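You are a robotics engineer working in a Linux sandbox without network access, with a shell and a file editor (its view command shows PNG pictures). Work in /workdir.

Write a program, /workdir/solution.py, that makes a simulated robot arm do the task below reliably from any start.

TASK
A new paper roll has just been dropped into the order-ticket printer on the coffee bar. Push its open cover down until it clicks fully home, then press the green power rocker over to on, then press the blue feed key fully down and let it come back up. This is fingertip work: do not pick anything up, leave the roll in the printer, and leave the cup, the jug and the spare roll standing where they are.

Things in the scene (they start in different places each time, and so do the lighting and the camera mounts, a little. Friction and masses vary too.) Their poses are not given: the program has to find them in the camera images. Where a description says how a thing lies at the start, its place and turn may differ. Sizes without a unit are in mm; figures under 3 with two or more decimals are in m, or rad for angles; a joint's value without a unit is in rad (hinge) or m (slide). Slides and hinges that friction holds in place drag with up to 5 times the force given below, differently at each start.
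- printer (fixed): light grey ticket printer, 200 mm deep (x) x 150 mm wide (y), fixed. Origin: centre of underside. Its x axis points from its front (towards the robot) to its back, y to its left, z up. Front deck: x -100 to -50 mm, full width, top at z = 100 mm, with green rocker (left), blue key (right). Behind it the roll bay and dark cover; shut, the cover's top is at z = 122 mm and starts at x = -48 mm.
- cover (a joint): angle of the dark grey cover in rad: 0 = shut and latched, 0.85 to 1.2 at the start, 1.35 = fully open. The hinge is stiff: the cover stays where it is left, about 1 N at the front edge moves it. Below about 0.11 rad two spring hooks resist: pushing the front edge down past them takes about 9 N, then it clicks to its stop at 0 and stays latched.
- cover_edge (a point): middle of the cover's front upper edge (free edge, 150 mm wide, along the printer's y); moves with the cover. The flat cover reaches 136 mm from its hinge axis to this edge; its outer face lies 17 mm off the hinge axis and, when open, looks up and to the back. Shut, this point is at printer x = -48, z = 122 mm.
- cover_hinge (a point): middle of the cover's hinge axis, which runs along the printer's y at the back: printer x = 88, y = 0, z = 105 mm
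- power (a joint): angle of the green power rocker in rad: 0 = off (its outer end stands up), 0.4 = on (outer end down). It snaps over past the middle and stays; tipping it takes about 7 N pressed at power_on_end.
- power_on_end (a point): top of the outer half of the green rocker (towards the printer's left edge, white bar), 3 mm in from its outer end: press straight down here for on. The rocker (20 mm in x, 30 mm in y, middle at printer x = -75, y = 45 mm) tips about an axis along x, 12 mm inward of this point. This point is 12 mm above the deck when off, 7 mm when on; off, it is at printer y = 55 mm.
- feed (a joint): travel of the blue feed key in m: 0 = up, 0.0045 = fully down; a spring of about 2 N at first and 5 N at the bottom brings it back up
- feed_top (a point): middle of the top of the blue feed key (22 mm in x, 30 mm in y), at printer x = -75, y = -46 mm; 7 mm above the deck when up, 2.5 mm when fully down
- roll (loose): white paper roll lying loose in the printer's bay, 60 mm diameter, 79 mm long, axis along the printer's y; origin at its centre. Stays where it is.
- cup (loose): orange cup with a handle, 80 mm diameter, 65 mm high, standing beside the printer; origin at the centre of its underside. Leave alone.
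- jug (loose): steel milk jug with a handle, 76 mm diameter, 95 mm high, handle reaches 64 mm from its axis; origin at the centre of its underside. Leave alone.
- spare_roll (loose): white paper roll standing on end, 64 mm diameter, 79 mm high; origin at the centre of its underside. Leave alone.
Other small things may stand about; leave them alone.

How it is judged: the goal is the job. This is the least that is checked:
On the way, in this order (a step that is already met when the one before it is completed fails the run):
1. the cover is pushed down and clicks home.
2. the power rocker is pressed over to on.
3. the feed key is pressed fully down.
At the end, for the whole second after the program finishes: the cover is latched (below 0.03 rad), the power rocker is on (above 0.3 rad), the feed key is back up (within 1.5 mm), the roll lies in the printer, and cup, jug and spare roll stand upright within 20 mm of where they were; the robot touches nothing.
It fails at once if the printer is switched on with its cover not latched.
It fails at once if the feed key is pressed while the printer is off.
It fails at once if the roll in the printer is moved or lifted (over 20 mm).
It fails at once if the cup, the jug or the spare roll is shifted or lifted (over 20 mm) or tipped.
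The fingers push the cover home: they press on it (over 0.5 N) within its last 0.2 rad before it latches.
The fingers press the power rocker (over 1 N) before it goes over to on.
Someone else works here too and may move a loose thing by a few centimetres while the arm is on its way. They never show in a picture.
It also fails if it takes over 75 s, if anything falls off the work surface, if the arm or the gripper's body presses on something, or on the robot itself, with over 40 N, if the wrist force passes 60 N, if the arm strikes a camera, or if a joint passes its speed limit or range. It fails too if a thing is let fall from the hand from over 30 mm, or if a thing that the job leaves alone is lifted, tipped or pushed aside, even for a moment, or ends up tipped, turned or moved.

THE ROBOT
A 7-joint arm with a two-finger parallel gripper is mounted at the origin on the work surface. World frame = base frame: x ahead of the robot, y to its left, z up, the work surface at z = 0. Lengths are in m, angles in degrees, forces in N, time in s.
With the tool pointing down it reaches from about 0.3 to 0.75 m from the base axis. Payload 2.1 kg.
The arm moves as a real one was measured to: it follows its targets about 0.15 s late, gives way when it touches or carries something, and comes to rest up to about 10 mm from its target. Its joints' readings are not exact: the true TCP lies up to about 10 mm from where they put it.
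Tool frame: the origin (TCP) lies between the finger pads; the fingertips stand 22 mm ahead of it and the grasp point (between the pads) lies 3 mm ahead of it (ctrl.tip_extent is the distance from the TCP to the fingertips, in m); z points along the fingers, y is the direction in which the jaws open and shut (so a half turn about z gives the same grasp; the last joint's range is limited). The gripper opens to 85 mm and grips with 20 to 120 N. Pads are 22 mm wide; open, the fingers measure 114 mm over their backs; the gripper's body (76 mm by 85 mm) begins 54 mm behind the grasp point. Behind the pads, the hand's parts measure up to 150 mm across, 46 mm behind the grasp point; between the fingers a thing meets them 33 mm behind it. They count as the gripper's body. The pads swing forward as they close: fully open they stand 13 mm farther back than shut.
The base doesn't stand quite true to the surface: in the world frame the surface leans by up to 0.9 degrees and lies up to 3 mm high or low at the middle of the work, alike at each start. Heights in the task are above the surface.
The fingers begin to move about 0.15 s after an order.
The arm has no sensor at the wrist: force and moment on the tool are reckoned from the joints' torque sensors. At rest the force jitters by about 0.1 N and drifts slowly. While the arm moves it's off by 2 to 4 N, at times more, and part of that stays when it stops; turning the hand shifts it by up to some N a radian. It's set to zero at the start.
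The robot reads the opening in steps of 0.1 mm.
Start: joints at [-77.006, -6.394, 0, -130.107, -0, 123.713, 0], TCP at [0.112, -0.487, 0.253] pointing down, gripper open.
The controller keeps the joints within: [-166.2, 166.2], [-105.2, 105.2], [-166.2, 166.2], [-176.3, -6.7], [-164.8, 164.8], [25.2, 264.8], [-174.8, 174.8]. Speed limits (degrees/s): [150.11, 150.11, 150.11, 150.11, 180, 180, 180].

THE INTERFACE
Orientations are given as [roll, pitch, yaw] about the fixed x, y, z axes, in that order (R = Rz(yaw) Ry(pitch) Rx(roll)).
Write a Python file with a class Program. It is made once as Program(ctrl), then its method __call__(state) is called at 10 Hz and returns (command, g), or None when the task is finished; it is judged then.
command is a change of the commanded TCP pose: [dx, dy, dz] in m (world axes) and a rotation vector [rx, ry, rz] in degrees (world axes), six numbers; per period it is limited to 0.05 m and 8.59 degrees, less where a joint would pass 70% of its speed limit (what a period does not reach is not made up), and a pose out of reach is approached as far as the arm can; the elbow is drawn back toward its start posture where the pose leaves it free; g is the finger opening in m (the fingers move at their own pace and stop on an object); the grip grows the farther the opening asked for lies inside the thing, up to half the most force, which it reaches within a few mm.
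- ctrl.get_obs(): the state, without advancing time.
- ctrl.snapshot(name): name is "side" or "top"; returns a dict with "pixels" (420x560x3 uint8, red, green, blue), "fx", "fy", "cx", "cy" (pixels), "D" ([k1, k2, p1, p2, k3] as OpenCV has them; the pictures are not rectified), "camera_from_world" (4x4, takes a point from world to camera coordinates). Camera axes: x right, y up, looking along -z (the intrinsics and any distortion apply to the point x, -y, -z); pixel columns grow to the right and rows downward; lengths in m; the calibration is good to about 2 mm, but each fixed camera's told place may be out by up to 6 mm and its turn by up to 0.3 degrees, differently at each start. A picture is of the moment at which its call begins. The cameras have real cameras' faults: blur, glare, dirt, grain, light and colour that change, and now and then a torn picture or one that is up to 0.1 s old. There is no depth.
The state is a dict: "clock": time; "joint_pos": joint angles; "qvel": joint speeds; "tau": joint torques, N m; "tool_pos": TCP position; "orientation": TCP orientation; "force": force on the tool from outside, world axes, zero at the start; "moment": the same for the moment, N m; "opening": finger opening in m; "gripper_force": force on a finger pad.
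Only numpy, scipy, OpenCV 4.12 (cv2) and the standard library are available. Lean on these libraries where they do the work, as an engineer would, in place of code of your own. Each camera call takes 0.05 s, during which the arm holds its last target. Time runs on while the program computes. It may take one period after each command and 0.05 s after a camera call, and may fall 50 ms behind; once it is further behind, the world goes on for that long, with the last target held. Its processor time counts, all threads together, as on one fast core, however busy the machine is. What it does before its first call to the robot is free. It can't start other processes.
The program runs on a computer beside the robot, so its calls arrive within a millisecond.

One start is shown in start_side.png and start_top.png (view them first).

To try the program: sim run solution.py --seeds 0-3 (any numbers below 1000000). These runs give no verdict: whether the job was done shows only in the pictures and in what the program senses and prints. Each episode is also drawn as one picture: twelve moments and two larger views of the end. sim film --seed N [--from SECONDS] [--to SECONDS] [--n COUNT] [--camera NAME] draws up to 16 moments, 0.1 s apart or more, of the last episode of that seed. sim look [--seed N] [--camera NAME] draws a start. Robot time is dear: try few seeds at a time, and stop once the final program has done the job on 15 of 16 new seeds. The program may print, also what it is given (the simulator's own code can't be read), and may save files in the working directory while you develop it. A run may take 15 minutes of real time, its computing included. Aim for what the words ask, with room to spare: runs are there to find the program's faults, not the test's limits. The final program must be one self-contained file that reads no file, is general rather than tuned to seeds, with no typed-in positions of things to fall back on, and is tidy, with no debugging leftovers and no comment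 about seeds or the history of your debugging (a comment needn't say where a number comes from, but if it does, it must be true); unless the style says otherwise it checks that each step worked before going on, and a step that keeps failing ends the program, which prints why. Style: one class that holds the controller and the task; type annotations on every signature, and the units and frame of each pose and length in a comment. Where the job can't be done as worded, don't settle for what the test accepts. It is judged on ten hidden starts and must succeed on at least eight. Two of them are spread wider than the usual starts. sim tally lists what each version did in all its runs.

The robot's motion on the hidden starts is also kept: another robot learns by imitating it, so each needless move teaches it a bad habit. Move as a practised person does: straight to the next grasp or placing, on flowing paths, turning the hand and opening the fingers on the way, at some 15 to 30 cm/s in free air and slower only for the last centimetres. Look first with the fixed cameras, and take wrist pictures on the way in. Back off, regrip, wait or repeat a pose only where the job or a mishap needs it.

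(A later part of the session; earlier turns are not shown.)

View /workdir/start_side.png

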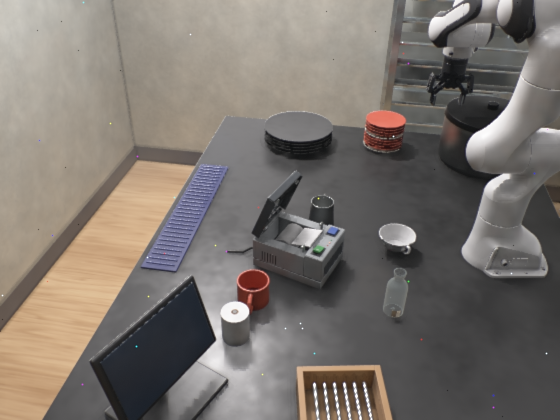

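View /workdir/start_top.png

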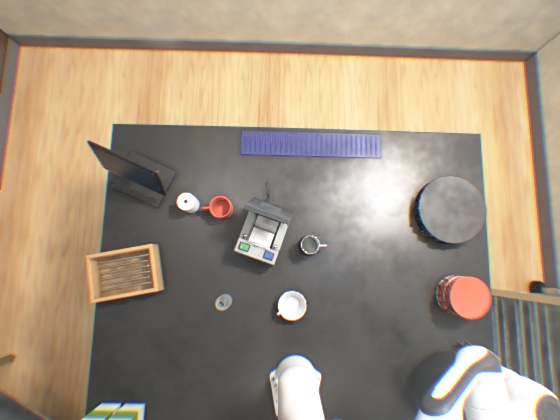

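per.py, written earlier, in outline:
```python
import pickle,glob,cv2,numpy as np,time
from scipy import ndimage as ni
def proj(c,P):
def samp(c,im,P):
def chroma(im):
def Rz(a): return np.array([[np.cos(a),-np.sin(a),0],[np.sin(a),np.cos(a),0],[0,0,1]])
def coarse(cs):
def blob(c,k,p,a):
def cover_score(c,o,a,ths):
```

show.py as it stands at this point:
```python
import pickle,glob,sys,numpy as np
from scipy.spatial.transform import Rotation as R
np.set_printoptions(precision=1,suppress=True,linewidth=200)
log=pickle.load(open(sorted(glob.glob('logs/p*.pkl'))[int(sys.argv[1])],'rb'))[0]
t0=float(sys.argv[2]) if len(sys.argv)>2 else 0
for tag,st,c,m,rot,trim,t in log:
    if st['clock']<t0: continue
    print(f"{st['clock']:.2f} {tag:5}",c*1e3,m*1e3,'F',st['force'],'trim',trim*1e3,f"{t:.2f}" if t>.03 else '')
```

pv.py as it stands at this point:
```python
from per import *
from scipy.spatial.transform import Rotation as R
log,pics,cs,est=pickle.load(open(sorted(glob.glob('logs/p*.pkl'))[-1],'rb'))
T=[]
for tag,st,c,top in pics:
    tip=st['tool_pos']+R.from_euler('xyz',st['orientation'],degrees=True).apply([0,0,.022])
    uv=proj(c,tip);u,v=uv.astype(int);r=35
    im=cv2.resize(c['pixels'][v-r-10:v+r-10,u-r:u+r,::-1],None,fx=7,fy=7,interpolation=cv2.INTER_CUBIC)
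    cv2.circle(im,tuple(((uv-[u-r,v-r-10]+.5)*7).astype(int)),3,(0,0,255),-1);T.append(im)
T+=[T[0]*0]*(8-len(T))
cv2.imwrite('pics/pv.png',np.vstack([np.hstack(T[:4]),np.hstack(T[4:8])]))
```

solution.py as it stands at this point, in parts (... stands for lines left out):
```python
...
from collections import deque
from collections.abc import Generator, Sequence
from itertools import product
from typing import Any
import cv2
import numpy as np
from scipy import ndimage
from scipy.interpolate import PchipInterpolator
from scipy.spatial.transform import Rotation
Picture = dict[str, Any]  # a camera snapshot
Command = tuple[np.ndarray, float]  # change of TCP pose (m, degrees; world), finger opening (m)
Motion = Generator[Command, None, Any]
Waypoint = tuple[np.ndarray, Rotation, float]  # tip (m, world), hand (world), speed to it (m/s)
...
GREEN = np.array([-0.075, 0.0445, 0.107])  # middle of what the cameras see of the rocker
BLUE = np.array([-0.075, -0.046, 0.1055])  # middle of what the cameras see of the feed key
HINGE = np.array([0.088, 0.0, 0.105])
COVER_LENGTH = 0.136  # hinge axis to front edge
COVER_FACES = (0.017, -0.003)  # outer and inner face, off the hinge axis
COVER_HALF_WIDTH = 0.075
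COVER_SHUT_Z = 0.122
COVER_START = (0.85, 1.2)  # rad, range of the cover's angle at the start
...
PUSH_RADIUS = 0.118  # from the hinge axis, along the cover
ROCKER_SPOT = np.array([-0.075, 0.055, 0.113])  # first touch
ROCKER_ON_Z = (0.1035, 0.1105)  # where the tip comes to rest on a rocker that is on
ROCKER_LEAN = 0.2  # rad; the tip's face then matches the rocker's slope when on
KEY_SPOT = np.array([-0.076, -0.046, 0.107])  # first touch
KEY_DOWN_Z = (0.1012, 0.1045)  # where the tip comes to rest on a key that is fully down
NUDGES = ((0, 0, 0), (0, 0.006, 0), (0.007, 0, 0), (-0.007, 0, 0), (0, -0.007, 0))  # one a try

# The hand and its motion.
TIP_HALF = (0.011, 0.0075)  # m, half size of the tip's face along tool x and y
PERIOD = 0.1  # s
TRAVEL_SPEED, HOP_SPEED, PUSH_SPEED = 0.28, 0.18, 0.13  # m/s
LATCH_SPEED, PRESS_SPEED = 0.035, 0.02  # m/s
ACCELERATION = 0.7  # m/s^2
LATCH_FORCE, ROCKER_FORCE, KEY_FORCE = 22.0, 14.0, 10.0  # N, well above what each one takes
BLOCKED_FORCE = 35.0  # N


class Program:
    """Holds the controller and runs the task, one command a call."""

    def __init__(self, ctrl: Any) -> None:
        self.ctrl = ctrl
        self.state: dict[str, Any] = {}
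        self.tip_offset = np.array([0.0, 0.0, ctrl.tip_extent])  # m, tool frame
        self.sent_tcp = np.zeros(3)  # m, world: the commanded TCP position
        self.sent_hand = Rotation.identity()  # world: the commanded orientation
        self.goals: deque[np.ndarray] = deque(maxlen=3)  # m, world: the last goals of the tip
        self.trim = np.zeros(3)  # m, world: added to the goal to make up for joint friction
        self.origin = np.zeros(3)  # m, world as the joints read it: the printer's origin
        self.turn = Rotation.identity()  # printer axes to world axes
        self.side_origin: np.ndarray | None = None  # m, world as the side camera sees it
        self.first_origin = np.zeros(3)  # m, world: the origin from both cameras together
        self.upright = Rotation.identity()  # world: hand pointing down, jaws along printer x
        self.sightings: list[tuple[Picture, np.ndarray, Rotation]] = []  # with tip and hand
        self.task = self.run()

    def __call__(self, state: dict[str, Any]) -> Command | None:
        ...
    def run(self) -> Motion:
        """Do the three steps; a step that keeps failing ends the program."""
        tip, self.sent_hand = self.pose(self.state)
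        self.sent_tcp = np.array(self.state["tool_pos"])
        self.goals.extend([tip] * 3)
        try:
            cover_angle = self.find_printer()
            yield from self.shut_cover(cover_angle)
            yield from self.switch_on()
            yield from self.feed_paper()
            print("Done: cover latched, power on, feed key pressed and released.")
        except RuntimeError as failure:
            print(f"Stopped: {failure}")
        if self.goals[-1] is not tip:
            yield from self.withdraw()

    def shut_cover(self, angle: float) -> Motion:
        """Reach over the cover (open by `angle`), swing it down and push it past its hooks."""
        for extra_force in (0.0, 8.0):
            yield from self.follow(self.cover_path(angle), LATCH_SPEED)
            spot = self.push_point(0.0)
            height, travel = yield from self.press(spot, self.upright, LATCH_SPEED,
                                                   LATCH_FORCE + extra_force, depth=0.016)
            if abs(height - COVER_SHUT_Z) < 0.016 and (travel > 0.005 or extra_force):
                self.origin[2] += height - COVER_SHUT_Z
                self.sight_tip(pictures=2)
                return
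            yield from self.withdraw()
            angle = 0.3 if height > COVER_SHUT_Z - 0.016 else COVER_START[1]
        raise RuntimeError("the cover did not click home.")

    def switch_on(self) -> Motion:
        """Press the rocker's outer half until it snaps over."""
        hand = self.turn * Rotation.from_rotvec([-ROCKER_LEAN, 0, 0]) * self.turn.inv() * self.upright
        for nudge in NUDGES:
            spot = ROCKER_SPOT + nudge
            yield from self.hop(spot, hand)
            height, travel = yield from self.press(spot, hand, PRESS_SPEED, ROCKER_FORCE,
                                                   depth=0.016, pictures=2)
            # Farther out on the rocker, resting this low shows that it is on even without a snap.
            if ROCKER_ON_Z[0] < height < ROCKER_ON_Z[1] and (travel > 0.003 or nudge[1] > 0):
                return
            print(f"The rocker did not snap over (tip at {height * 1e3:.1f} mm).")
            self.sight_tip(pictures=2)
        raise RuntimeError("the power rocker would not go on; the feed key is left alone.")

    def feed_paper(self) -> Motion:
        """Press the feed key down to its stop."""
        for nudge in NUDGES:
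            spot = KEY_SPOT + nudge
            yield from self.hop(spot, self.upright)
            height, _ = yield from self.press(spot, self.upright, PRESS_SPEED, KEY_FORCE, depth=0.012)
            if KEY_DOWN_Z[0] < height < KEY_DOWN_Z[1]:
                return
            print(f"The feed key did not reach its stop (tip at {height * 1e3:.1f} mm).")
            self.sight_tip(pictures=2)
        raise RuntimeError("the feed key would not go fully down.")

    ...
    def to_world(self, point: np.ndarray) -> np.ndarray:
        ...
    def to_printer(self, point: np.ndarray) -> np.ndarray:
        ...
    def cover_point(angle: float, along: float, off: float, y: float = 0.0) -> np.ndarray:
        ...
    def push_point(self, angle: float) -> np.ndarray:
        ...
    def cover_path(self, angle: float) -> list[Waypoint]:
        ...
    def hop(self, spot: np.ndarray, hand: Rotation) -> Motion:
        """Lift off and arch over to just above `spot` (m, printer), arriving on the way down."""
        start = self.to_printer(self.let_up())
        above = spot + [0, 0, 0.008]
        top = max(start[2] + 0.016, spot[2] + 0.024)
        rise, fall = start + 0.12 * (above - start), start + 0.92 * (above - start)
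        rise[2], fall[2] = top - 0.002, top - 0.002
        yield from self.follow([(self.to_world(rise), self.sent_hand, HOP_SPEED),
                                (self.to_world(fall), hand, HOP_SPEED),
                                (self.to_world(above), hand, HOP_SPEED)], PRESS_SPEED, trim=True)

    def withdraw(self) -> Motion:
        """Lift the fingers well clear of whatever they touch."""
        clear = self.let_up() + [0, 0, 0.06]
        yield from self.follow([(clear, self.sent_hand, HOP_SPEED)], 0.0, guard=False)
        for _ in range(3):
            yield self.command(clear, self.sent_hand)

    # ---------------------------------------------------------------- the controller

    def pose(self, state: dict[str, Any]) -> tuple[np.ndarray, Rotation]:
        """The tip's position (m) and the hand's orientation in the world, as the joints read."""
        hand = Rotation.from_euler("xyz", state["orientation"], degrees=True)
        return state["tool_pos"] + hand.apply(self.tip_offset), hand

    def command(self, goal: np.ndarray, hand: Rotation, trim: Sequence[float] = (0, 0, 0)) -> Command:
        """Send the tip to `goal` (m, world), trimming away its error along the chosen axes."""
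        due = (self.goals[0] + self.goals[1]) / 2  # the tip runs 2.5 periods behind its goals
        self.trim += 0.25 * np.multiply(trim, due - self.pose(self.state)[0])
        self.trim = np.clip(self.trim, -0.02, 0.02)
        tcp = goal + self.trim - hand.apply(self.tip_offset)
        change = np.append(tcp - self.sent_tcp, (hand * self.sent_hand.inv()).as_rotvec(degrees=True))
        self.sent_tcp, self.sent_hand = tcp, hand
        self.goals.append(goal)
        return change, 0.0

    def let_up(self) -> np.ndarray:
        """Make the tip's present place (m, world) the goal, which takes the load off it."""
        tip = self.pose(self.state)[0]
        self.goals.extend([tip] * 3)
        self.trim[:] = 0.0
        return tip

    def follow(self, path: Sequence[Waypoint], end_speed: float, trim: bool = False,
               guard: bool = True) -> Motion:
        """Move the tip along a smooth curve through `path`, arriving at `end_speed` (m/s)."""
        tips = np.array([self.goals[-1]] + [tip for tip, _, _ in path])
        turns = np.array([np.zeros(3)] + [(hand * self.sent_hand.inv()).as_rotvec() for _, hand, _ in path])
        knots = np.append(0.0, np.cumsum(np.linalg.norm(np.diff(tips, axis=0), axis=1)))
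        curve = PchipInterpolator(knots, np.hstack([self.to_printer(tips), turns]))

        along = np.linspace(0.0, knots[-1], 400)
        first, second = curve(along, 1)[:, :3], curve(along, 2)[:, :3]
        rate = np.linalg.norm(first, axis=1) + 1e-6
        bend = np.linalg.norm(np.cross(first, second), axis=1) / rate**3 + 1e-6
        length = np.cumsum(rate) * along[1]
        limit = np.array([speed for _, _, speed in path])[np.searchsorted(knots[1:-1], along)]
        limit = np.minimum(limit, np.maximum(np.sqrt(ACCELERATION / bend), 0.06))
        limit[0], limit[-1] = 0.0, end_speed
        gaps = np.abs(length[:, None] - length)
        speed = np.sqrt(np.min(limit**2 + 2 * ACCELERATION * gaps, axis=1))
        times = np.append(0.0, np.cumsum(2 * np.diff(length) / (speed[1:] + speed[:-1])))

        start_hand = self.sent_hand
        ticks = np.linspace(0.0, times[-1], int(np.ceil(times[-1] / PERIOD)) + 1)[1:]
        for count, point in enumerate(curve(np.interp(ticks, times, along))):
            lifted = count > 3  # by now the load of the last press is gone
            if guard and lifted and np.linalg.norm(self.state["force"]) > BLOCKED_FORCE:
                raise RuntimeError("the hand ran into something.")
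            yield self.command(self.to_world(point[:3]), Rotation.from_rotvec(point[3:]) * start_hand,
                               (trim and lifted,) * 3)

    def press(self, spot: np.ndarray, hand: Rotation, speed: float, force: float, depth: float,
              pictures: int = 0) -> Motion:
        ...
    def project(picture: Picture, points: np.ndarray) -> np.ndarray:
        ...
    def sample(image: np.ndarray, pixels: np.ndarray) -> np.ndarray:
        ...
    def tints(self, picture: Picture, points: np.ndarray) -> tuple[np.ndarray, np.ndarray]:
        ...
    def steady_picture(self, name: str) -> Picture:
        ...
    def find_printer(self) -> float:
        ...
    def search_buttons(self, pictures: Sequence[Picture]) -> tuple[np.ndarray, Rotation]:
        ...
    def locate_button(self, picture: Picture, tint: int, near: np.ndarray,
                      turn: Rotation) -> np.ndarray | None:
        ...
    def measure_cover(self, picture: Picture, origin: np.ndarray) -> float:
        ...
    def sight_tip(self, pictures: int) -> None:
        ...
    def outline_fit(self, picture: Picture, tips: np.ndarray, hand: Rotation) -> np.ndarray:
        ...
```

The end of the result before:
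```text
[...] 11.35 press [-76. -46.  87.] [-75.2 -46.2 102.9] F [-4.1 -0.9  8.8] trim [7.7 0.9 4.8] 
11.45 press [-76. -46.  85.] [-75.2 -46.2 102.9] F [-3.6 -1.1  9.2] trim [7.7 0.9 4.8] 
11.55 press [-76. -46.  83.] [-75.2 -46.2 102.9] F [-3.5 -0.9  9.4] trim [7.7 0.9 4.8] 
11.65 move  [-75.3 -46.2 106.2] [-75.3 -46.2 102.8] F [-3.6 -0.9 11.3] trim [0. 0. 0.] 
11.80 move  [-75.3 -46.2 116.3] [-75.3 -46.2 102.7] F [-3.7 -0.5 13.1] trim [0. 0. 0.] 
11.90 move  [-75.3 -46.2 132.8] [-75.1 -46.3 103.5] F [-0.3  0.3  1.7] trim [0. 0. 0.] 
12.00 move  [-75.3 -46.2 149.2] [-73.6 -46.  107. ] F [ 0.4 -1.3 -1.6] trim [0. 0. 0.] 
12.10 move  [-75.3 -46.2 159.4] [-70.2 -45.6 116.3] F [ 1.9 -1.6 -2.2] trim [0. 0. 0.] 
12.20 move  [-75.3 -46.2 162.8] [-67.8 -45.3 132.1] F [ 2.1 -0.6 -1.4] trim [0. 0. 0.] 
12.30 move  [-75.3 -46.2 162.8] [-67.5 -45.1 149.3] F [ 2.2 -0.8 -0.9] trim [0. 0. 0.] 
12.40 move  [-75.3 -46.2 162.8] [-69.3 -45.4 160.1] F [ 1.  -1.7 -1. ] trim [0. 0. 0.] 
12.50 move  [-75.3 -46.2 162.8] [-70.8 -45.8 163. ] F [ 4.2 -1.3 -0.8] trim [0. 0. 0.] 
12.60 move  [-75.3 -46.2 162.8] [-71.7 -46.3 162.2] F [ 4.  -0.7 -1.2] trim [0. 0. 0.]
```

```bash
cd /workdir; cat > ed1.py <<'E'
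s=open('solution.py').read()
def rep(a,b):
    global s
    assert s.count(a)==1,a
    s=s.replace(a,b)
def between(a,b,new):
    global s
    i=s.index(a);j=s.index(b,i);s=s[:i]+new+s[j:]
rep("LATCH_FORCE, ROCKER_FORCE, KEY_FORCE = 22.0, 14.0, 10.0","LATCH_FORCE, ROCKER_FORCE, KEY_FORCE = 24.0, 14.0, 10.0")
rep("BLOCKED_FORCE = 35.0  # N\n","""BLOCKED_FORCE = 35.0  # N
DRIFT = 0.0055  # m; joint friction leaves a sinking tip this far toward the base, a rising one away
HEIGHT_DOUBT = 0.018  # m, how far the joints' reading of a height on the printer may be out
""")
rep("""        self.trim = np.zeros(3)  # m, world: added to the goal to make up for joint friction
""","""        self.outward = 0.0  # m, away from the base: added to the goal against the expected drift
        self.trim = np.zeros(3)  # m, world: added to the goal against the error that is left
""")
between("        try:\n            cover_angle","    def switch_on",'''        try:
            cover_angle = self.find_printer()
        except RuntimeError as failure:
            print(f"Stopped: {failure}")
            return
        try:
            yield from self.shut_cover(cover_angle)
            yield from self.switch_on()
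            yield from self.feed_paper()
            print("Done: cover latched, power on, feed key pressed fully down.")
        except RuntimeError as failure:
            print(f"Stopped: {failure}")
        yield from self.withdraw(0.06)

    def shut_cover(self, angle: float) -> Motion:
        """Reach over the cover (open by `angle`), swing it down and push it past its hooks."""
        spot, depth = self.push_point(0.0), HEIGHT_DOUBT + 0.001
        for attempt in range(2):
            if attempt:
                yield from self.withdraw(0.15)
            yield from self.follow(self.cover_path(COVER_START[1] if attempt else angle), LATCH_SPEED)
            height, travel = yield from self.press(spot, LATCH_SPEED, LATCH_FORCE, depth, aim=False)
            if travel < 0.005:  # no click was felt, so make sure with a firmer push
                height, _ = yield from self.press(spot, PRESS_SPEED, LATCH_FORCE + 8, depth, aim=False)
            if abs(height - COVER_SHUT_Z) < HEIGHT_DOUBT:
                self.origin[2] += height - COVER_SHUT_Z
                self.sight_tip(pictures=2)
                return
            print(f"The cover is not home (tip at {height * 1e3:.1f} mm).")
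        raise RuntimeError("the cover would not click home.")

''')
rep("""self.press(spot, hand, PRESS_SPEED, ROCKER_FORCE,
                                                   depth=0.016, pictures=2)""","self.press(spot, PRESS_SPEED, ROCKER_FORCE, 0.014, pictures=2)")
rep("self.press(spot, self.upright, PRESS_SPEED, KEY_FORCE, depth=0.012)","self.press(spot, PRESS_SPEED, KEY_FORCE, 0.01)")
rep("""        top = max(start[2] + 0.016, spot[2] + 0.024)
""","")
rep("rise[2], fall[2] = top - 0.002, top - 0.002","rise[2] = fall[2] = max(start[2] + 0.018, spot[2] + 0.024)")
rep("PRESS_SPEED, trim=True)","PRESS_SPEED)")
between("    def withdraw","    # ------",'''    def withdraw(self, rise: float) -> Motion:
        """Lift the fingers off whatever they touch, by `rise` (m)."""
        clear = self.let_up() + [0, 0, rise]
        yield from self.follow([(clear, self.sent_hand, HOP_SPEED)], 0.0, guard=False)
        for _ in range(2):
            yield self.command(clear, self.sent_hand)

''')
between("    def command","        change = np","""    def command(self, goal: np.ndarray, hand: Rotation) -> Command:
        \"\"\"Send the tip to `goal` (m, world), with the hand turned to `hand` and the fingers shut.\"\"\"
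        sinking = np.clip((self.goals[-1][2] - goal[2]) / 0.002, -1.0, 1.0)
        self.outward += 0.5 * (sinking * DRIFT - abs(sinking) * self.outward)
        away = np.append(goal[:2], 0.0) / np.linalg.norm(goal[:2])
        tcp = goal + self.outward * away + self.trim - hand.apply(self.tip_offset)
""")
rep("        self.trim[:] = 0.0\n","        self.outward, self.trim = 0.0, np.zeros(3)\n")
rep("""end_speed: float, trim: bool = False,
               guard: bool = True)""","end_speed: float, guard: bool = True)")
rep(""" * start_hand,
                               (trim and lifted,) * 3)"""," * start_hand)")
between("    def press","    # ------",'''    def press(self, spot: np.ndarray, speed: float, force: float, depth: float, aim: bool = True,
              pictures: int = 0) -> Motion:
        """Go down on `spot` (m, printer) at `speed` (m/s) until the tip stands still under `force` (N).

        With `aim` the tip is steered over the spot until it touches, and sighted in `pictures` side
        pictures on the way. Gives up `depth` (m) below the spot. Returns the height at which the tip
        ended (m, printer) and how far it went on after it was first held up (m): a click or a snap.
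        """
        rest = float(np.clip(self.state["force"][2], -2.0, 1.0))  # N, the reading with no load
        last, held_at = np.inf, None
        for count in range(50):
            if 0 < count <= pictures:
                self.sight_tip(pictures=1)
            tip, target = self.pose(self.state)[0], self.to_world(spot)
            height = self.to_printer(tip)[2]
            load, sink, last = self.state["force"][2] - rest, last - height, height
            if held_at is None and load > 3.5 and sink < 0.5 * speed * PERIOD:
                held_at = height
            if (load > force and sink < 0.0004) or height < spot[2] - depth:
                return height, 0.0 if held_at is None else held_at - height

            goal, astray = self.goals[-1].copy(), False
            if aim and held_at is None and height > spot[2] + 0.001:
                goal[:2] += np.clip(target[:2] - goal[:2], -0.004, 0.004)
                if count > 2:
                    due = (self.goals[0] + self.goals[1]) / 2  # the tip runs 2.5 periods behind
                    self.trim[:2] += 0.25 * (due - tip)[:2]
                    astray = count < 12 and np.linalg.norm((target - tip)[:2]) > 0.006
            if load <= force and not astray:
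                goal[2] -= speed * PERIOD
            yield self.command(goal, self.sent_hand)
        raise RuntimeError("the fingertip did not come to rest.")

''')
open('solution.py','w').write(s)
E
python ed1.py; rm logs/*; cat solution.py devtail.py > dev.py; sim run dev.py --seeds 8-11; python show.py 0 3
cat > pv.py <<'E'
import sys
from per import *
from scipy.spatial.transform import Rotation as R
import itertools
rows=[]
for f in sorted(glob.glob('logs/p*.pkl'))[-int(sys.argv[1]):]:
    log,sights,extra,origin,first,side,turn,notes=pickle.load(open(f,'rb'))
    T=[]
    for c,tip,rot in [sights[0],sights[3]]+notes[:2]+[(extra[0][0],origin+turn.apply([-.075,0,.1]),None)]:
        tip=tip+side-origin
        uv=proj(c,tip);u,v=uv.astype(int);r=20 if rot is not None else 40
        im=c['pixels'][v-r:v+r,u-r:u+r,::-1];im=(255*(im/np.percentile(im,99)).clip(0,1)**.75).astype(np.uint8)
        im=cv2.resize(im,(320,320),interpolation=cv2.INTER_CUBIC)
        if rot is not None:
          box=np.array(list(itertools.product((-.011,.011),(-.0075,.0075),(-.024,0))))
          h=cv2.convexHull(((proj(c,tip+rot.apply(box))-[u-r,v-r]+.5)*8).astype(np.int32));cv2.polylines(im,[h],True,(0,0,255),1)
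        T.append(im)
    T+=[T[0]*0]*(5-len(T));rows.append(np.hstack(T))
cv2.imwrite('pics/pv.png',np.vstack(rows))
E
python pv.py 4
```

View /workdir/pics/pv.png

```text
seed 8: ran (13.16 s, 0.06 s of it while the program computed)
  peaks (forces smoothed over 0.04 s; joint_speed as a share of its limit): {'wrist_N': 29.77, 'joint_speed': 0.36}
  printed:
    printer [0.489 0.102 0.   ] 8.1 cover 0.93
    t 6.0 press h 126.6 travel 11.5 F [-3.9  1.9 26. ] xyerr [10.3 -0.5]
      origin shift [1.  5.  4.6]
      origin shift [1.  6.  4.6]
      origin shift [2.  6.  4.6]
    t 8.6 press h 107.2 travel 5.6 F [-8.4  0.8 15.6] xyerr [-0.9  1.5]
    t 10.9 press h 102.9 travel 0.0 F [-3.  -0.2 11.5] xyerr [ 0.2 -1.2]
    Done: cover latched, power on, feed key pressed fully down.
seed 9: ran (13.25 s, 0.05 s of it while the program computed)
  peaks (forces smoothed over 0.04 s; joint_speed as a share of its limit): {'wrist_N': 33.23, 'joint_speed': 0.37}
  printed:
    printer [ 0.513 -0.144  0.   ] -15.5 cover 1.13
    t 5.5 press h 128.4 travel 11.2 F [-7.9  1.3 27.4] xyerr [ 8.1 -1.9]
      origin shift [ -3.  -15.    6.4]
      origin shift [  1.  -13.    6.4]
      origin shift [ 4.  -7.   6.4]
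    t 8.4 press h 104.9 travel 6.2 F [-8.8  2.8 14.6] xyerr [-0.2  2.1]
    t 11.0 press h 102.9 travel 0.1 F [-4.9 -0.2 10.5] xyerr [-0.2 -1.4]
    Done: cover latched, power on, feed key pressed fully down.
seed 10: ran (12.7 s)
  peaks (forces smoothed over 0.04 s; joint_speed as a share of its limit): {'wrist_N': 29.24, 'joint_speed': 0.37}
  printed:
    printer [ 0.544 -0.142  0.   ] -5.8 cover 0.95
    t 5.3 press h 128.7 travel 10.7 F [-8.   2.8 26. ] xyerr [ 7.7 -2.7]
      origin shift [ 2.  -8.   6.7]
      origin shift [ 5.  -4.   6.7]
      origin shift [ 5.  -4.   6.7]
    t 8.1 press h 106.0 travel 6.0 F [-7.9  5.5 17. ] xyerr [-1.5  2. ]
    t 10.4 press h 103.1 travel 0.0 F [-5.9  2.4  9.8] xyerr [-1.3 -1.4]
    Done: cover latched, power on, feed key pressed fully down.
seed 11: ran (13.36 s, 0.06 s of it while the program computed)
  peaks (forces smoothed over 0.04 s; joint_speed as a share of its limit): {'wrist_N': 27.62, 'joint_speed': 0.31}
  printed:
    printer [0.517 0.027 0.   ] -31.4 cover 1.19
    t 5.9 press h 127.2 travel 13.8 F [-2.8  0.9 25.7] xyerr [11.7  3.8]
      origin shift [3.  1.  5.2]
      origin shift [4.  3.  5.2]
      origin shift [4.  3.  5.2]
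    t 8.7 press h 106.1 travel 6.1 F [-6.2  3.8 15.8] xyerr [-1.   1.6]
    t 11.1 press h 102.6 travel 0.0 F [-4.  -2.4 12.6] xyerr [ 0.9 -0.6]
    Done: cover latched, power on, feed key pressed fully down.
seed 8 drawn, picture: /workdir/pics/film_22_8.png
seed 9 drawn, picture: /workdir/pics/film_22_9.png
seed 10 drawn, picture: /workdir/pics/film_22_10.png
seed 11 drawn, picture: /workdir/pics/film_22_11.png
4 run
3.00 go    [ 68.5   0.  219.2] [ 58.3  -4.7 238.5] F [-0.8  0.1 -0.6] trim [0. 0. 0.] 
3.10 go    [ 58.4  -0.  216.1] [ 66.7   2.3 226.6] F [-0.8 -0.1  1.1] trim [0. 0. 0.] 
3.20 go    [ 46.1  -0.  212.9] [ 70.    4.7 217.2] F [0.9 0.3 0.4] trim [0. 0. 0.] 
3.30 go    [ 34.5  -0.  207.5] [ 67.8   2.3 212.3] F [-0.2  1.1  1.4] trim [0. 0. 0.] 
3.40 go    [ 24.    0.  200.4] [ 61.7  -0.7 208.8] F [0.9 0.6 2.1] trim [0. 0. 0.] 
3.50 go    [ 14.2   0.  192.2] [ 50.4  -2.5 204.2] F [ 3.2  1.1 -1.1] trim [0. 0. 0.] 
3.60 go    [  5.4  -0.  183.1] [ 40.9  -2.5 199.3] F [2.6 0.6 1. ] trim [0. 0. 0.] 
3.70 go    [ -2.3   0.  173.1] [ 30.7  -2.4 192.4] F [1.7 0.5 2.6] trim [0. 0. 0.] 
3.80 go    [ -9.    0.  162.3] [ 20.3  -2.4 183.6] F [2.3 0.9 2.7] trim [0. 0. 0.] 
3.90 go    [-14.3  -0.  151.4] [ 10.9  -2.5 173.8] F [1.6 0.5 0.4] trim [0. 0. 0.] 
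4.00 go    [-16.8  -0.  145.1] [  2.7  -2.6 163.2] F [ 1.5 -0.3  1.1] trim [0. 0. 0.] 
4.10 press [-16.8  -0.  141.6] [ -4.1  -2.8 152.4] F [1.3 1.  0.3] trim [0. 0. 0.] 
4.20 press [-16.8  -0.  138.1] [ -9.   -2.9 143.4] F [ 1.  -0.3  1.3] trim [0. 0. 0.] 
4.30 press [-16.8  -0.  134.6] [-10.5  -2.9 139.5] F [0.1 1.9 5.4] trim [0. 0. 0.] 
4.40 press [-16.8  -0.  131.1] [-10.5  -2.9 139.4] F [-0.1  1.5  6.8] trim [0. 0. 0.] 
4.50 press [-16.8  -0.  127.6] [-10.7  -2.8 138.8] F [0.3 0.6 6.6] trim [0. 0. 0.] 
4.60 press [-16.8  -0.  124.1] [-11.2  -2.8 136.8] F [1.  0.1 4.2] trim [0. 0. 0.] 
4.70 press [-16.8  -0.  120.6] [-12.   -2.7 133.9] F [ 0.1 -0.4  1.1] trim [0. 0. 0.] 
4.80 press [-16.8  -0.  117.1] [-14.9  -2.8 129. ] F [-1.2  1.9 18.8] trim [0. 0. 0.] 
4.90 press [-16.8  -0.  113.6] [-14.7  -2.8 129.1] F [-4.8  1.5 12.7] trim [0. 0. 0.] 
5.00 press [-16.8  -0.  110.1] [-14.7  -2.7 129. ] F [-5.2  2.  16.3] trim [0. 0. 0.] 
5.10 press [-16.8  -0.  106.6] [-14.7  -2.7 128.9] F [-6.2  2.4 19.7] trim [0. 0. 0.] 
5.20 press [-16.8  -0.  103.1] [-14.8  -2.7 128.8] F [-7.2  2.5 22.9] trim [0. 0. 0.] 
5.30 move  [-18.2   5.6 124.9] [-17.6   5.  122. ] F [-8.   2.8 26. ] trim [0. 0. 0.] 
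5.50 move  [-20.3   7.4 133.3] [-17.5   5.  122.2] F [-7.1  3.1 22.2] trim [0. 0. 0.] 
5.60 move  [-23.5  10.2 139.7] [-17.7   4.9 123.1] F [-1.9  1.1  0.7] trim [0. 0. 0.] 
5.70 move  [-29.1  15.  140. ] [-19.2   4.  124.4] F [-1.9  0.1 -0.1] trim [0. 0. 0.] 
5.80 move  [-39.1  23.7 140. ] [-20.1   5.1 129.2] F [-1.4 -0.5 -0.8] trim [0. 0. 0.] 
5.90 move  [-51.6  34.6 140. ] [-23.2   9.5 134.2] F [ 1.3  0.3 -0.7] trim [0. 0. 0.] 
6.00 move  [-62.9  44.5 140. ] [-31.5  19.8 135.3] F [-0.3 -1.7  0. ] trim [0. 0. 0.] 
6.10 move  [-70.   50.6 140. ] [-44.   32.5 133.8] F [-1.2 -2.3  0.1] trim [0. 0. 0.] 
6.20 move  [-72.8  53.1 135.4] [-57.3  46.3 132.7] F [-2.1  0.6 -1.4] trim [0. 0. 0.] 
6.30 move  [-74.5  54.6 125.8] [-68.3  57.2 133.1] F [-0.8  1.   0.2] trim [0. 0. 0.] 
6.40 move  [-75.  55. 121.] [-74.7  60.  133.8] F [-1.4  2.8  1. ] trim [0. 0. 0.] 
6.50 press [-75.  55. 119.] [-76.7  57.6 131.2] F [-1.2  0.5  1.8] trim [0. 0. 0.] 
6.60 press [-75.  55. 117.] [-80.2  51.1 126.1] F [ 0.2 -0.3  1.9] trim [0. 0. 0.] 
6.75 press [-75.  55. 115.] [-79.4  50.4 119.9] F [-1.2  0.3  0.4] trim [0. 0. 0.] 0.05
6.90 press [-75.  55. 113.] [-78.   54.1 117.6] F [-0.9  0.1 -0.3] trim [ 0.4 -0.3  0. ] 
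7.00 press [-75.  55. 111.] [-77.7  56.1 116.9] F [-0.9  0.  -0.6] trim [ 1.  -0.7  0. ] 
7.10 press [-75.  55. 109.] [-77.4  55.8 115.8] F [-1.  -0.8 -0.4] trim [ 1.6 -1.   0. ] 
7.20 press [-75.  55. 107.] [-77.1  54.7 113.9] F [ 0.3  0.5 -0.6] trim [ 1.6 -1.   0. ] 
7.30 press [-75.  55. 105.] [-76.6  54.2 112. ] F [-4.9  1.7 10.6] trim [ 1.6 -1.   0. ] 
7.40 press [-75.  55. 103.] [-76.4  54.3 112.1] F [-5.9  1.5  8.6] trim [ 1.6 -1.   0. ] 
7.50 press [-75.  55. 101.] [-76.4  54.3 112. ] F [-6.3  1.6 10. ] trim [ 1.6 -1.   0. ] 
7.60 press [-75.  55.  99.] [-76.5  54.4 111.8] F [-7.4  1.8 11.3] trim [ 1.6 -1.   0. ] 
7.70 press [-75.  55.  97.] [-76.5  54.4 111.7] F [-7.4  1.9 13. ] trim [ 1.6 -1.   0. ] 
7.80 press [-75.  55.  95.] [-76.5  54.4 111.6] F [-7.4  2.3 14.5] trim [ 1.6 -1.   0. ] 
7.90 press [-75.  55.  93.] [-76.7  55.3 110.3] F [-5.   3.   9.6] trim [ 1.6 -1.   0. ] 
8.00 press [-75.  55.  93.] [-76.7  57.2 105.7] F [-6.5  0.6 24.9] trim [ 1.6 -1.   0. ] 
8.10 move  [-76.5  56.1 109.3] [-76.5  57.  106. ] F [-7.9  5.5 17. ] trim [0. 0. 0.] 
8.25 move  [-76.5  53.1 119. ] [-76.5  57.1 106. ] F [-7.7  4.4 17. ] trim [0. 0. 0.] 
8.35 move  [-76.5  48.1 129. ] [-76.9  57.2 106.8] F [0.  0.7 1.7] trim [0. 0. 0.] 
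8.45 move  [-76.4  42.1 131. ] [-76.9  55.2 109.3] F [-0.7  1.7 -1.3] trim [0. 0. 0.] 
8.55 move  [-76.4  30.3 131. ] [-74.4  50.7 116.5] F [-1.   0.4 -0.5] trim [0. 0. 0.] 
8.65 move  [-76.3  13.  131. ] [-73.3  44.2 124.7] F [-0.5  0.6  1.3] trim [0. 0. 0.] 
8.75 move  [-76.2  -4.7 131. ] [-74.8  35.  128.7] F [-1.   3.   0.4] trim [0. 0. 0.] 
8.85 move  [-76.1 -22.1 131. ] [-78.2  20.3 128.7] F [-1.4  3.   0.9] trim [0. 0. 0.] 
8.95 move  [-76.1 -34.5 131. ] [-83.   -0.2 127.9] F [-0.4  1.5 -0.3] trim [0. 0. 0.] 
9.05 move  [-76.  -40.5 129. ] [-85.7 -21.2 129.4] F [-0.3 -0.6 -0.1] trim [0. 0. 0.] 
9.15 move  [-76.  -44.3 120.1] [-86.2 -37.4 132. ] F [-2.2 -1.5 -0.3] trim [0. 0. 0.] 
9.25 move  [-76. -46. 115.] [-84.3 -45.3 132.9] F [-1.7 -1.  -0.2] trim [0. 0. 0.] 
9.35 press [-76. -46. 113.] [-82.  -46.1 128.9] F [ 0.2  0.6 -0.7] trim [0. 0. 0.] 
9.45 press [-76. -46. 111.] [-81.6 -46.2 120.9] F [-0.9  1.4  0.6] trim [0. 0. 0.] 
9.55 press [-76. -46. 109.] [-80.2 -46.7 114.2] F [-1.3  0.4 -1.1] trim [0. 0. 0.] 
9.65 press [-76. -46. 107.] [-78.7 -47.2 110.9] F [-1.9  1.3 -0.9] trim [0.7 0.2 0. ] 
9.75 press [-76. -46. 105.] [-78.1 -47.4 109.9] F [-1.6  1.   1. ] trim [1.3 0.5 0. ] 
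9.85 press [-76. -46. 103.] [-77.9 -47.4 109.3] F [-2.3  1.2  1.4] trim [1.7 0.8 0. ] 
9.95 press [-76. -46. 101.] [-77.6 -47.4 108.1] F [-1.8  0.8  1.7] trim [2.2 1.1 0. ] 
10.05 press [-76. -46.  99.] [-77.5 -47.4 106.7] F [-3.5  0.9  3.5] trim [2.2 1.1 0. ] 
10.15 press [-76. -46.  97.] [-77.5 -47.4 105.6] F [-3.5  0.   3.6] trim [2.2 1.1 0. ] 
10.25 press [-76. -46.  95.] [-77.4 -47.4 104.5] F [-2.9  0.3  4.1] trim [2.2 1.1 0. ] 
10.35 press [-76. -46.  93.] [-77.4 -47.4 103.3] F [-3.5  1.2  5.4] trim [2.2 1.1 0. ] 
10.45 move  [-77.3 -47.4 106.5] [-77.3 -47.4 103.1] F [-5.9  2.4  9.8] trim [0. 0. 0.] 
10.60 move  [-77.3 -47.4 116.7] [-77.4 -47.4 103.1] F [-5.7  3.  10.1] trim [0. 0. 0.] 
10.70 move  [-77.3 -47.4 133.1] [-77.5 -47.6 103.7] F [-1.6  3.9  3.6] trim [0. 0. 0.] 
10.80 move  [-77.3 -47.4 149.6] [-77.  -47.8 107.7] F [-1.4  1.6  2.5] trim [0. 0. 0.] 
10.90 move  [-77.3 -47.4 159.7] [-75.1 -49.4 117.3] F [-2.6 -0.2 -0.7] trim [0. 0. 0.] 
11.00 move  [-77.3 -47.4 163.1] [-74.8 -50.1 132.9] F [-0.6  1.8 -0.8] trim [0. 0. 0.] 
11.10 move  [-77.3 -47.4 163.1] [-75.4 -49.7 150.1] F [-0.2  0.5  1. ] trim [0. 0. 0.] 
11.20 move  [-77.3 -47.4 163.1] [-77.2 -48.6 161.1] F [-0.1  0.4 -0.6] trim [0. 0. 0.] 
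11.30 move  [-77.3 -47.4 163.1] [-78.4 -48.  163.8] F [-1.4 -0.2 -0.6] trim [0. 0. 0.]
```

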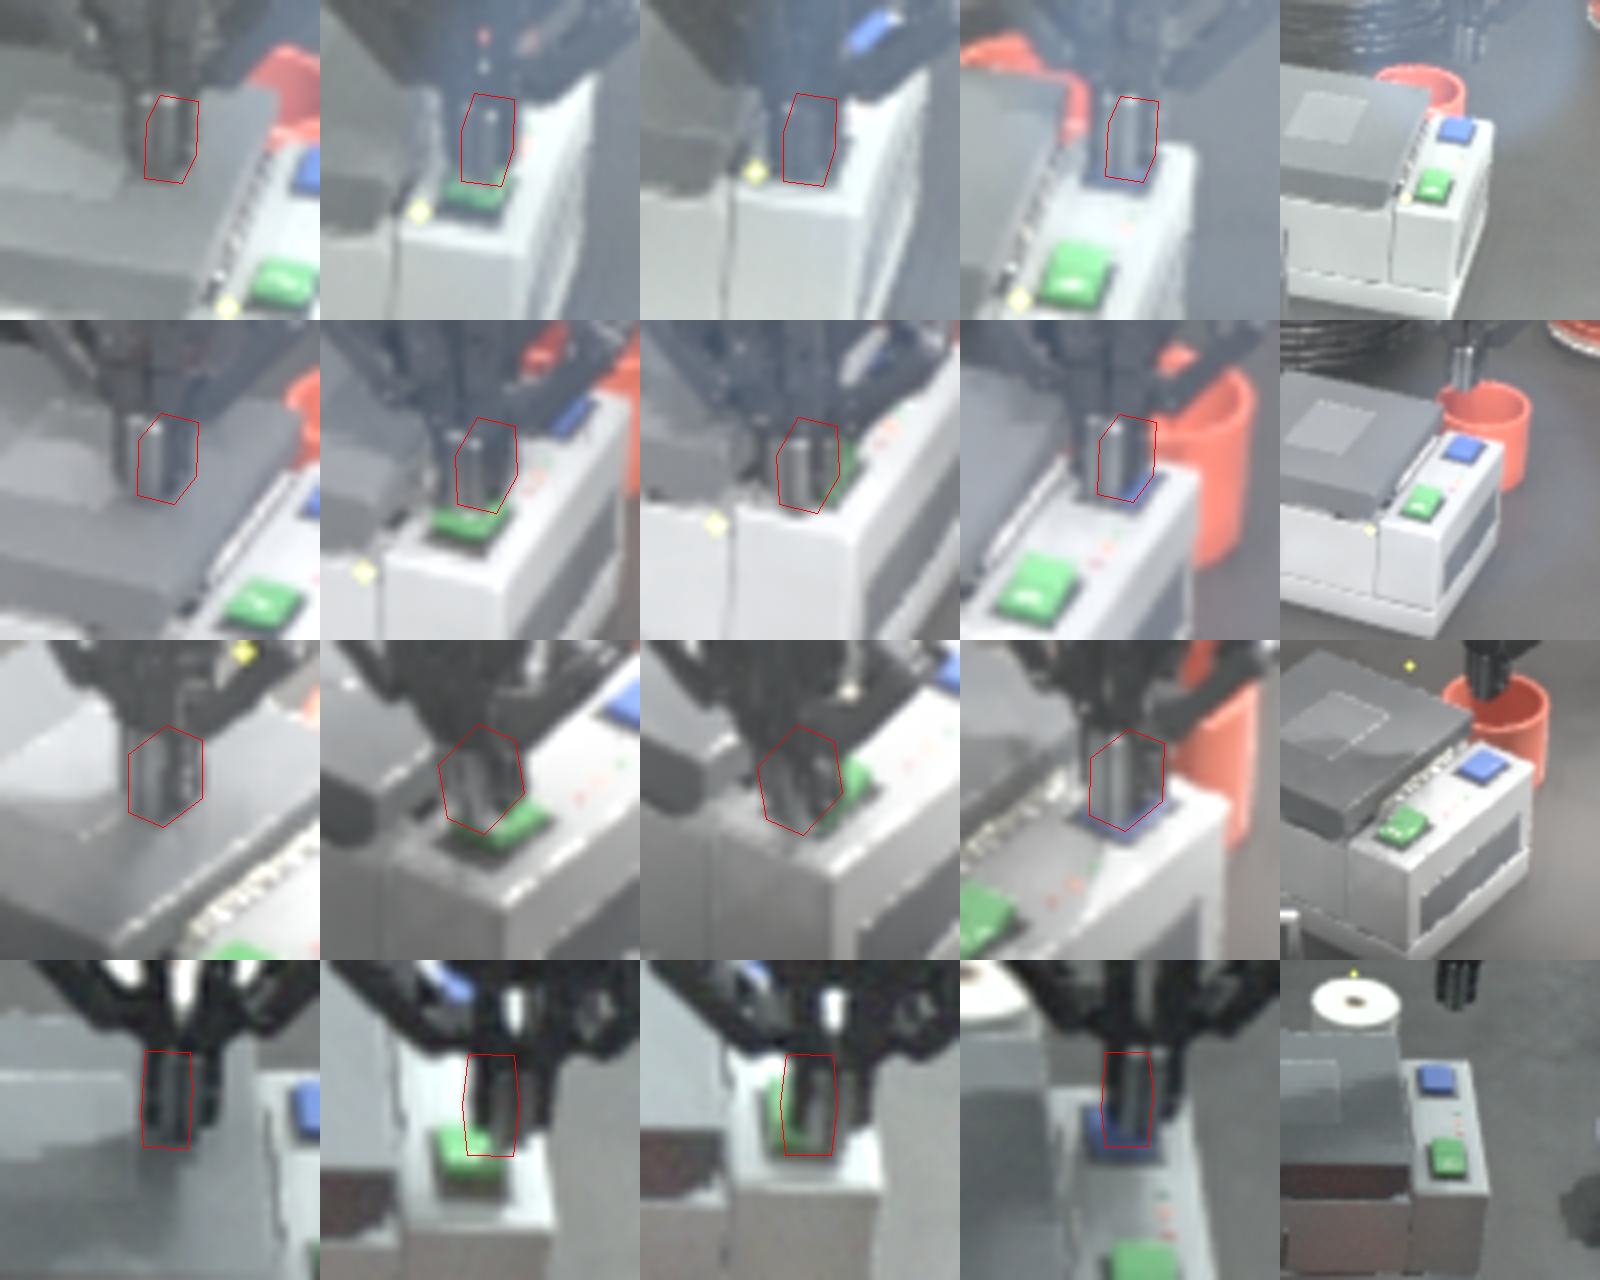

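```bash
cd /workdir; cat > fit.py <<'E'
from per import *
import itertools
from scipy.optimize import differential_evolution
data=[]
for f in sorted(glob.glob('logs/p*.pkl')):
    log,sights,extra,origin,first,side,turn,notes=pickle.load(open(f,'rb'))
    data.append([(c,np.log(c['pixels'].astype(np.float32).max(2)+10),tip+side-origin,rot) for c,tip,rot in sights+notes[:1]])
o=np.arange(-16,17)*.25;O=np.stack(np.meshgrid(o,o),-1).reshape(-1,1,2)
def shape(p):
    a,b,a2,b2,h,top=np.array(p)*1e-3
    return np.array(list(itertools.product((-a,a),(-b,b),(-top,0)))+list(itertools.product((-a2,a2),(-b2,b2),(-top,-h))))
def tipmap(c,g,tip,rot,box):
    uv=proj(c,tip+rot.apply(box)).astype(np.float32)
    hull=cv2.convexHull(uv)[:,0];mid=uv.mean(0);ax=proj(c,tip)-mid;ax/=np.linalg.norm(ax)
    P=[];N=[]
    for a,b in zip(hull,np.roll(hull,-1,0)):
        L=np.linalg.norm(b-a);nn=np.array([(b-a)[1],-(b-a)[0]])/L
        if nn@ax<-.25: continue
        for t in np.arange(.25,L,.5): P.append(a+(b-a)*t/L);N.append(nn)
    P=np.array(P);N=np.array(N)
    f=lambda Q:cv2.remap(g,(Q+O).astype(np.float32),None,cv2.INTER_LINEAR)
    return np.tanh((f(P+N)-f(P-N))/.35).mean(1)
def sc(p): 
    return -np.mean([np.mean([tipmap(*s,shape(p)) for s in d],0).max() for d in data])
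print(sc([11,7.5,1,1,5,24]))
for top in (24,):
  r=differential_evolution(lambda p:sc([*p,top]),[(9,13),(5,10),(3,12),(9,17),(0,12)],maxiter=20,popsize=8,seed=0,polish=False);print(top,r.x,r.fun)
for top in (14,18,24):
  print(top,sc([*r.x,top]))
  for d in data: print([ (tuple(O[m.argmax(),0].tolist()),round(float(m.max()),2)) for m in [tipmap(*s,shape([*r.x,top])) for s in d]])
E
python fit.py
```

```text
-0.54282373
24 [10.34334684  5.55232422  6.65385416 12.88832338  6.15098839] -0.7424781322479248
14 -0.72967505
[((-1.5, 0.0), 0.7), ((-1.5, 0.0), 0.69), ((-0.5, 0.0), 0.75), ((-0.75, -0.25), 0.7), ((-0.5, 0.75), 0.82)]
[((-2.0, 1.0), 0.63), ((-2.0, 1.0), 0.64), ((-1.5, 0.5), 0.74), ((-1.75, 0.75), 0.77), ((1.25, 1.25), 0.74)]
[((-0.5, 0.5), 0.76), ((-0.5, 0.5), 0.77), ((0.25, -0.25), 0.91), ((1.0, -1.75), 0.55), ((0.75, 1.5), 0.78)]
[((1.5, -0.5), 0.86), ((1.5, -0.75), 0.85), ((2.5, -1.25), 0.98), ((3.0, -1.5), 0.95), ((-1.5, 1.75), 0.78)]
18 -0.7363827
[((-1.5, 0.0), 0.69), ((-1.5, 0.0), 0.69), ((-0.5, 0.0), 0.75), ((-0.75, -0.25), 0.71), ((-0.5, 1.0), 0.81)]
[((-2.0, 1.0), 0.65), ((-2.0, 1.0), 0.66), ((-1.5, 0.5), 0.74), ((-1.75, 0.75), 0.77), ((-1.75, 0.75), 0.7)]
[((-0.5, 0.5), 0.77), ((-0.5, 0.5), 0.79), ((0.25, -0.25), 0.92), ((0.25, -1.75), 0.59), ((0.75, 1.75), 0.78)]
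[((1.5, -0.5), 0.87), ((1.5, -0.75), 0.87), ((2.5, -1.25), 0.98), ((2.75, -1.5), 0.96), ((2.25, -2.25), 0.77)]
24 -0.74247813
[((-1.5, 0.0), 0.7), ((-1.5, 0.0), 0.7), ((-0.75, 0.0), 0.73), ((-0.75, -0.25), 0.72), ((-0.5, 1.0), 0.8)]
[((-2.0, 1.25), 0.65), ((-2.0, 1.0), 0.66), ((-1.5, 0.75), 0.72), ((-1.5, 0.75), 0.77), ((-2.0, 1.0), 0.68)]
[((-0.5, 0.25), 0.8), ((-0.5, 0.5), 0.81), ((0.25, -0.25), 0.93), ((0.5, -1.75), 0.63), ((0.75, 1.75), 0.75)]
[((1.5, -0.5), 0.89), ((1.5, -0.75), 0.88), ((2.5, -1.0), 0.97), ((2.75, -1.25), 0.95), ((2.75, -1.5), 0.76)]
```

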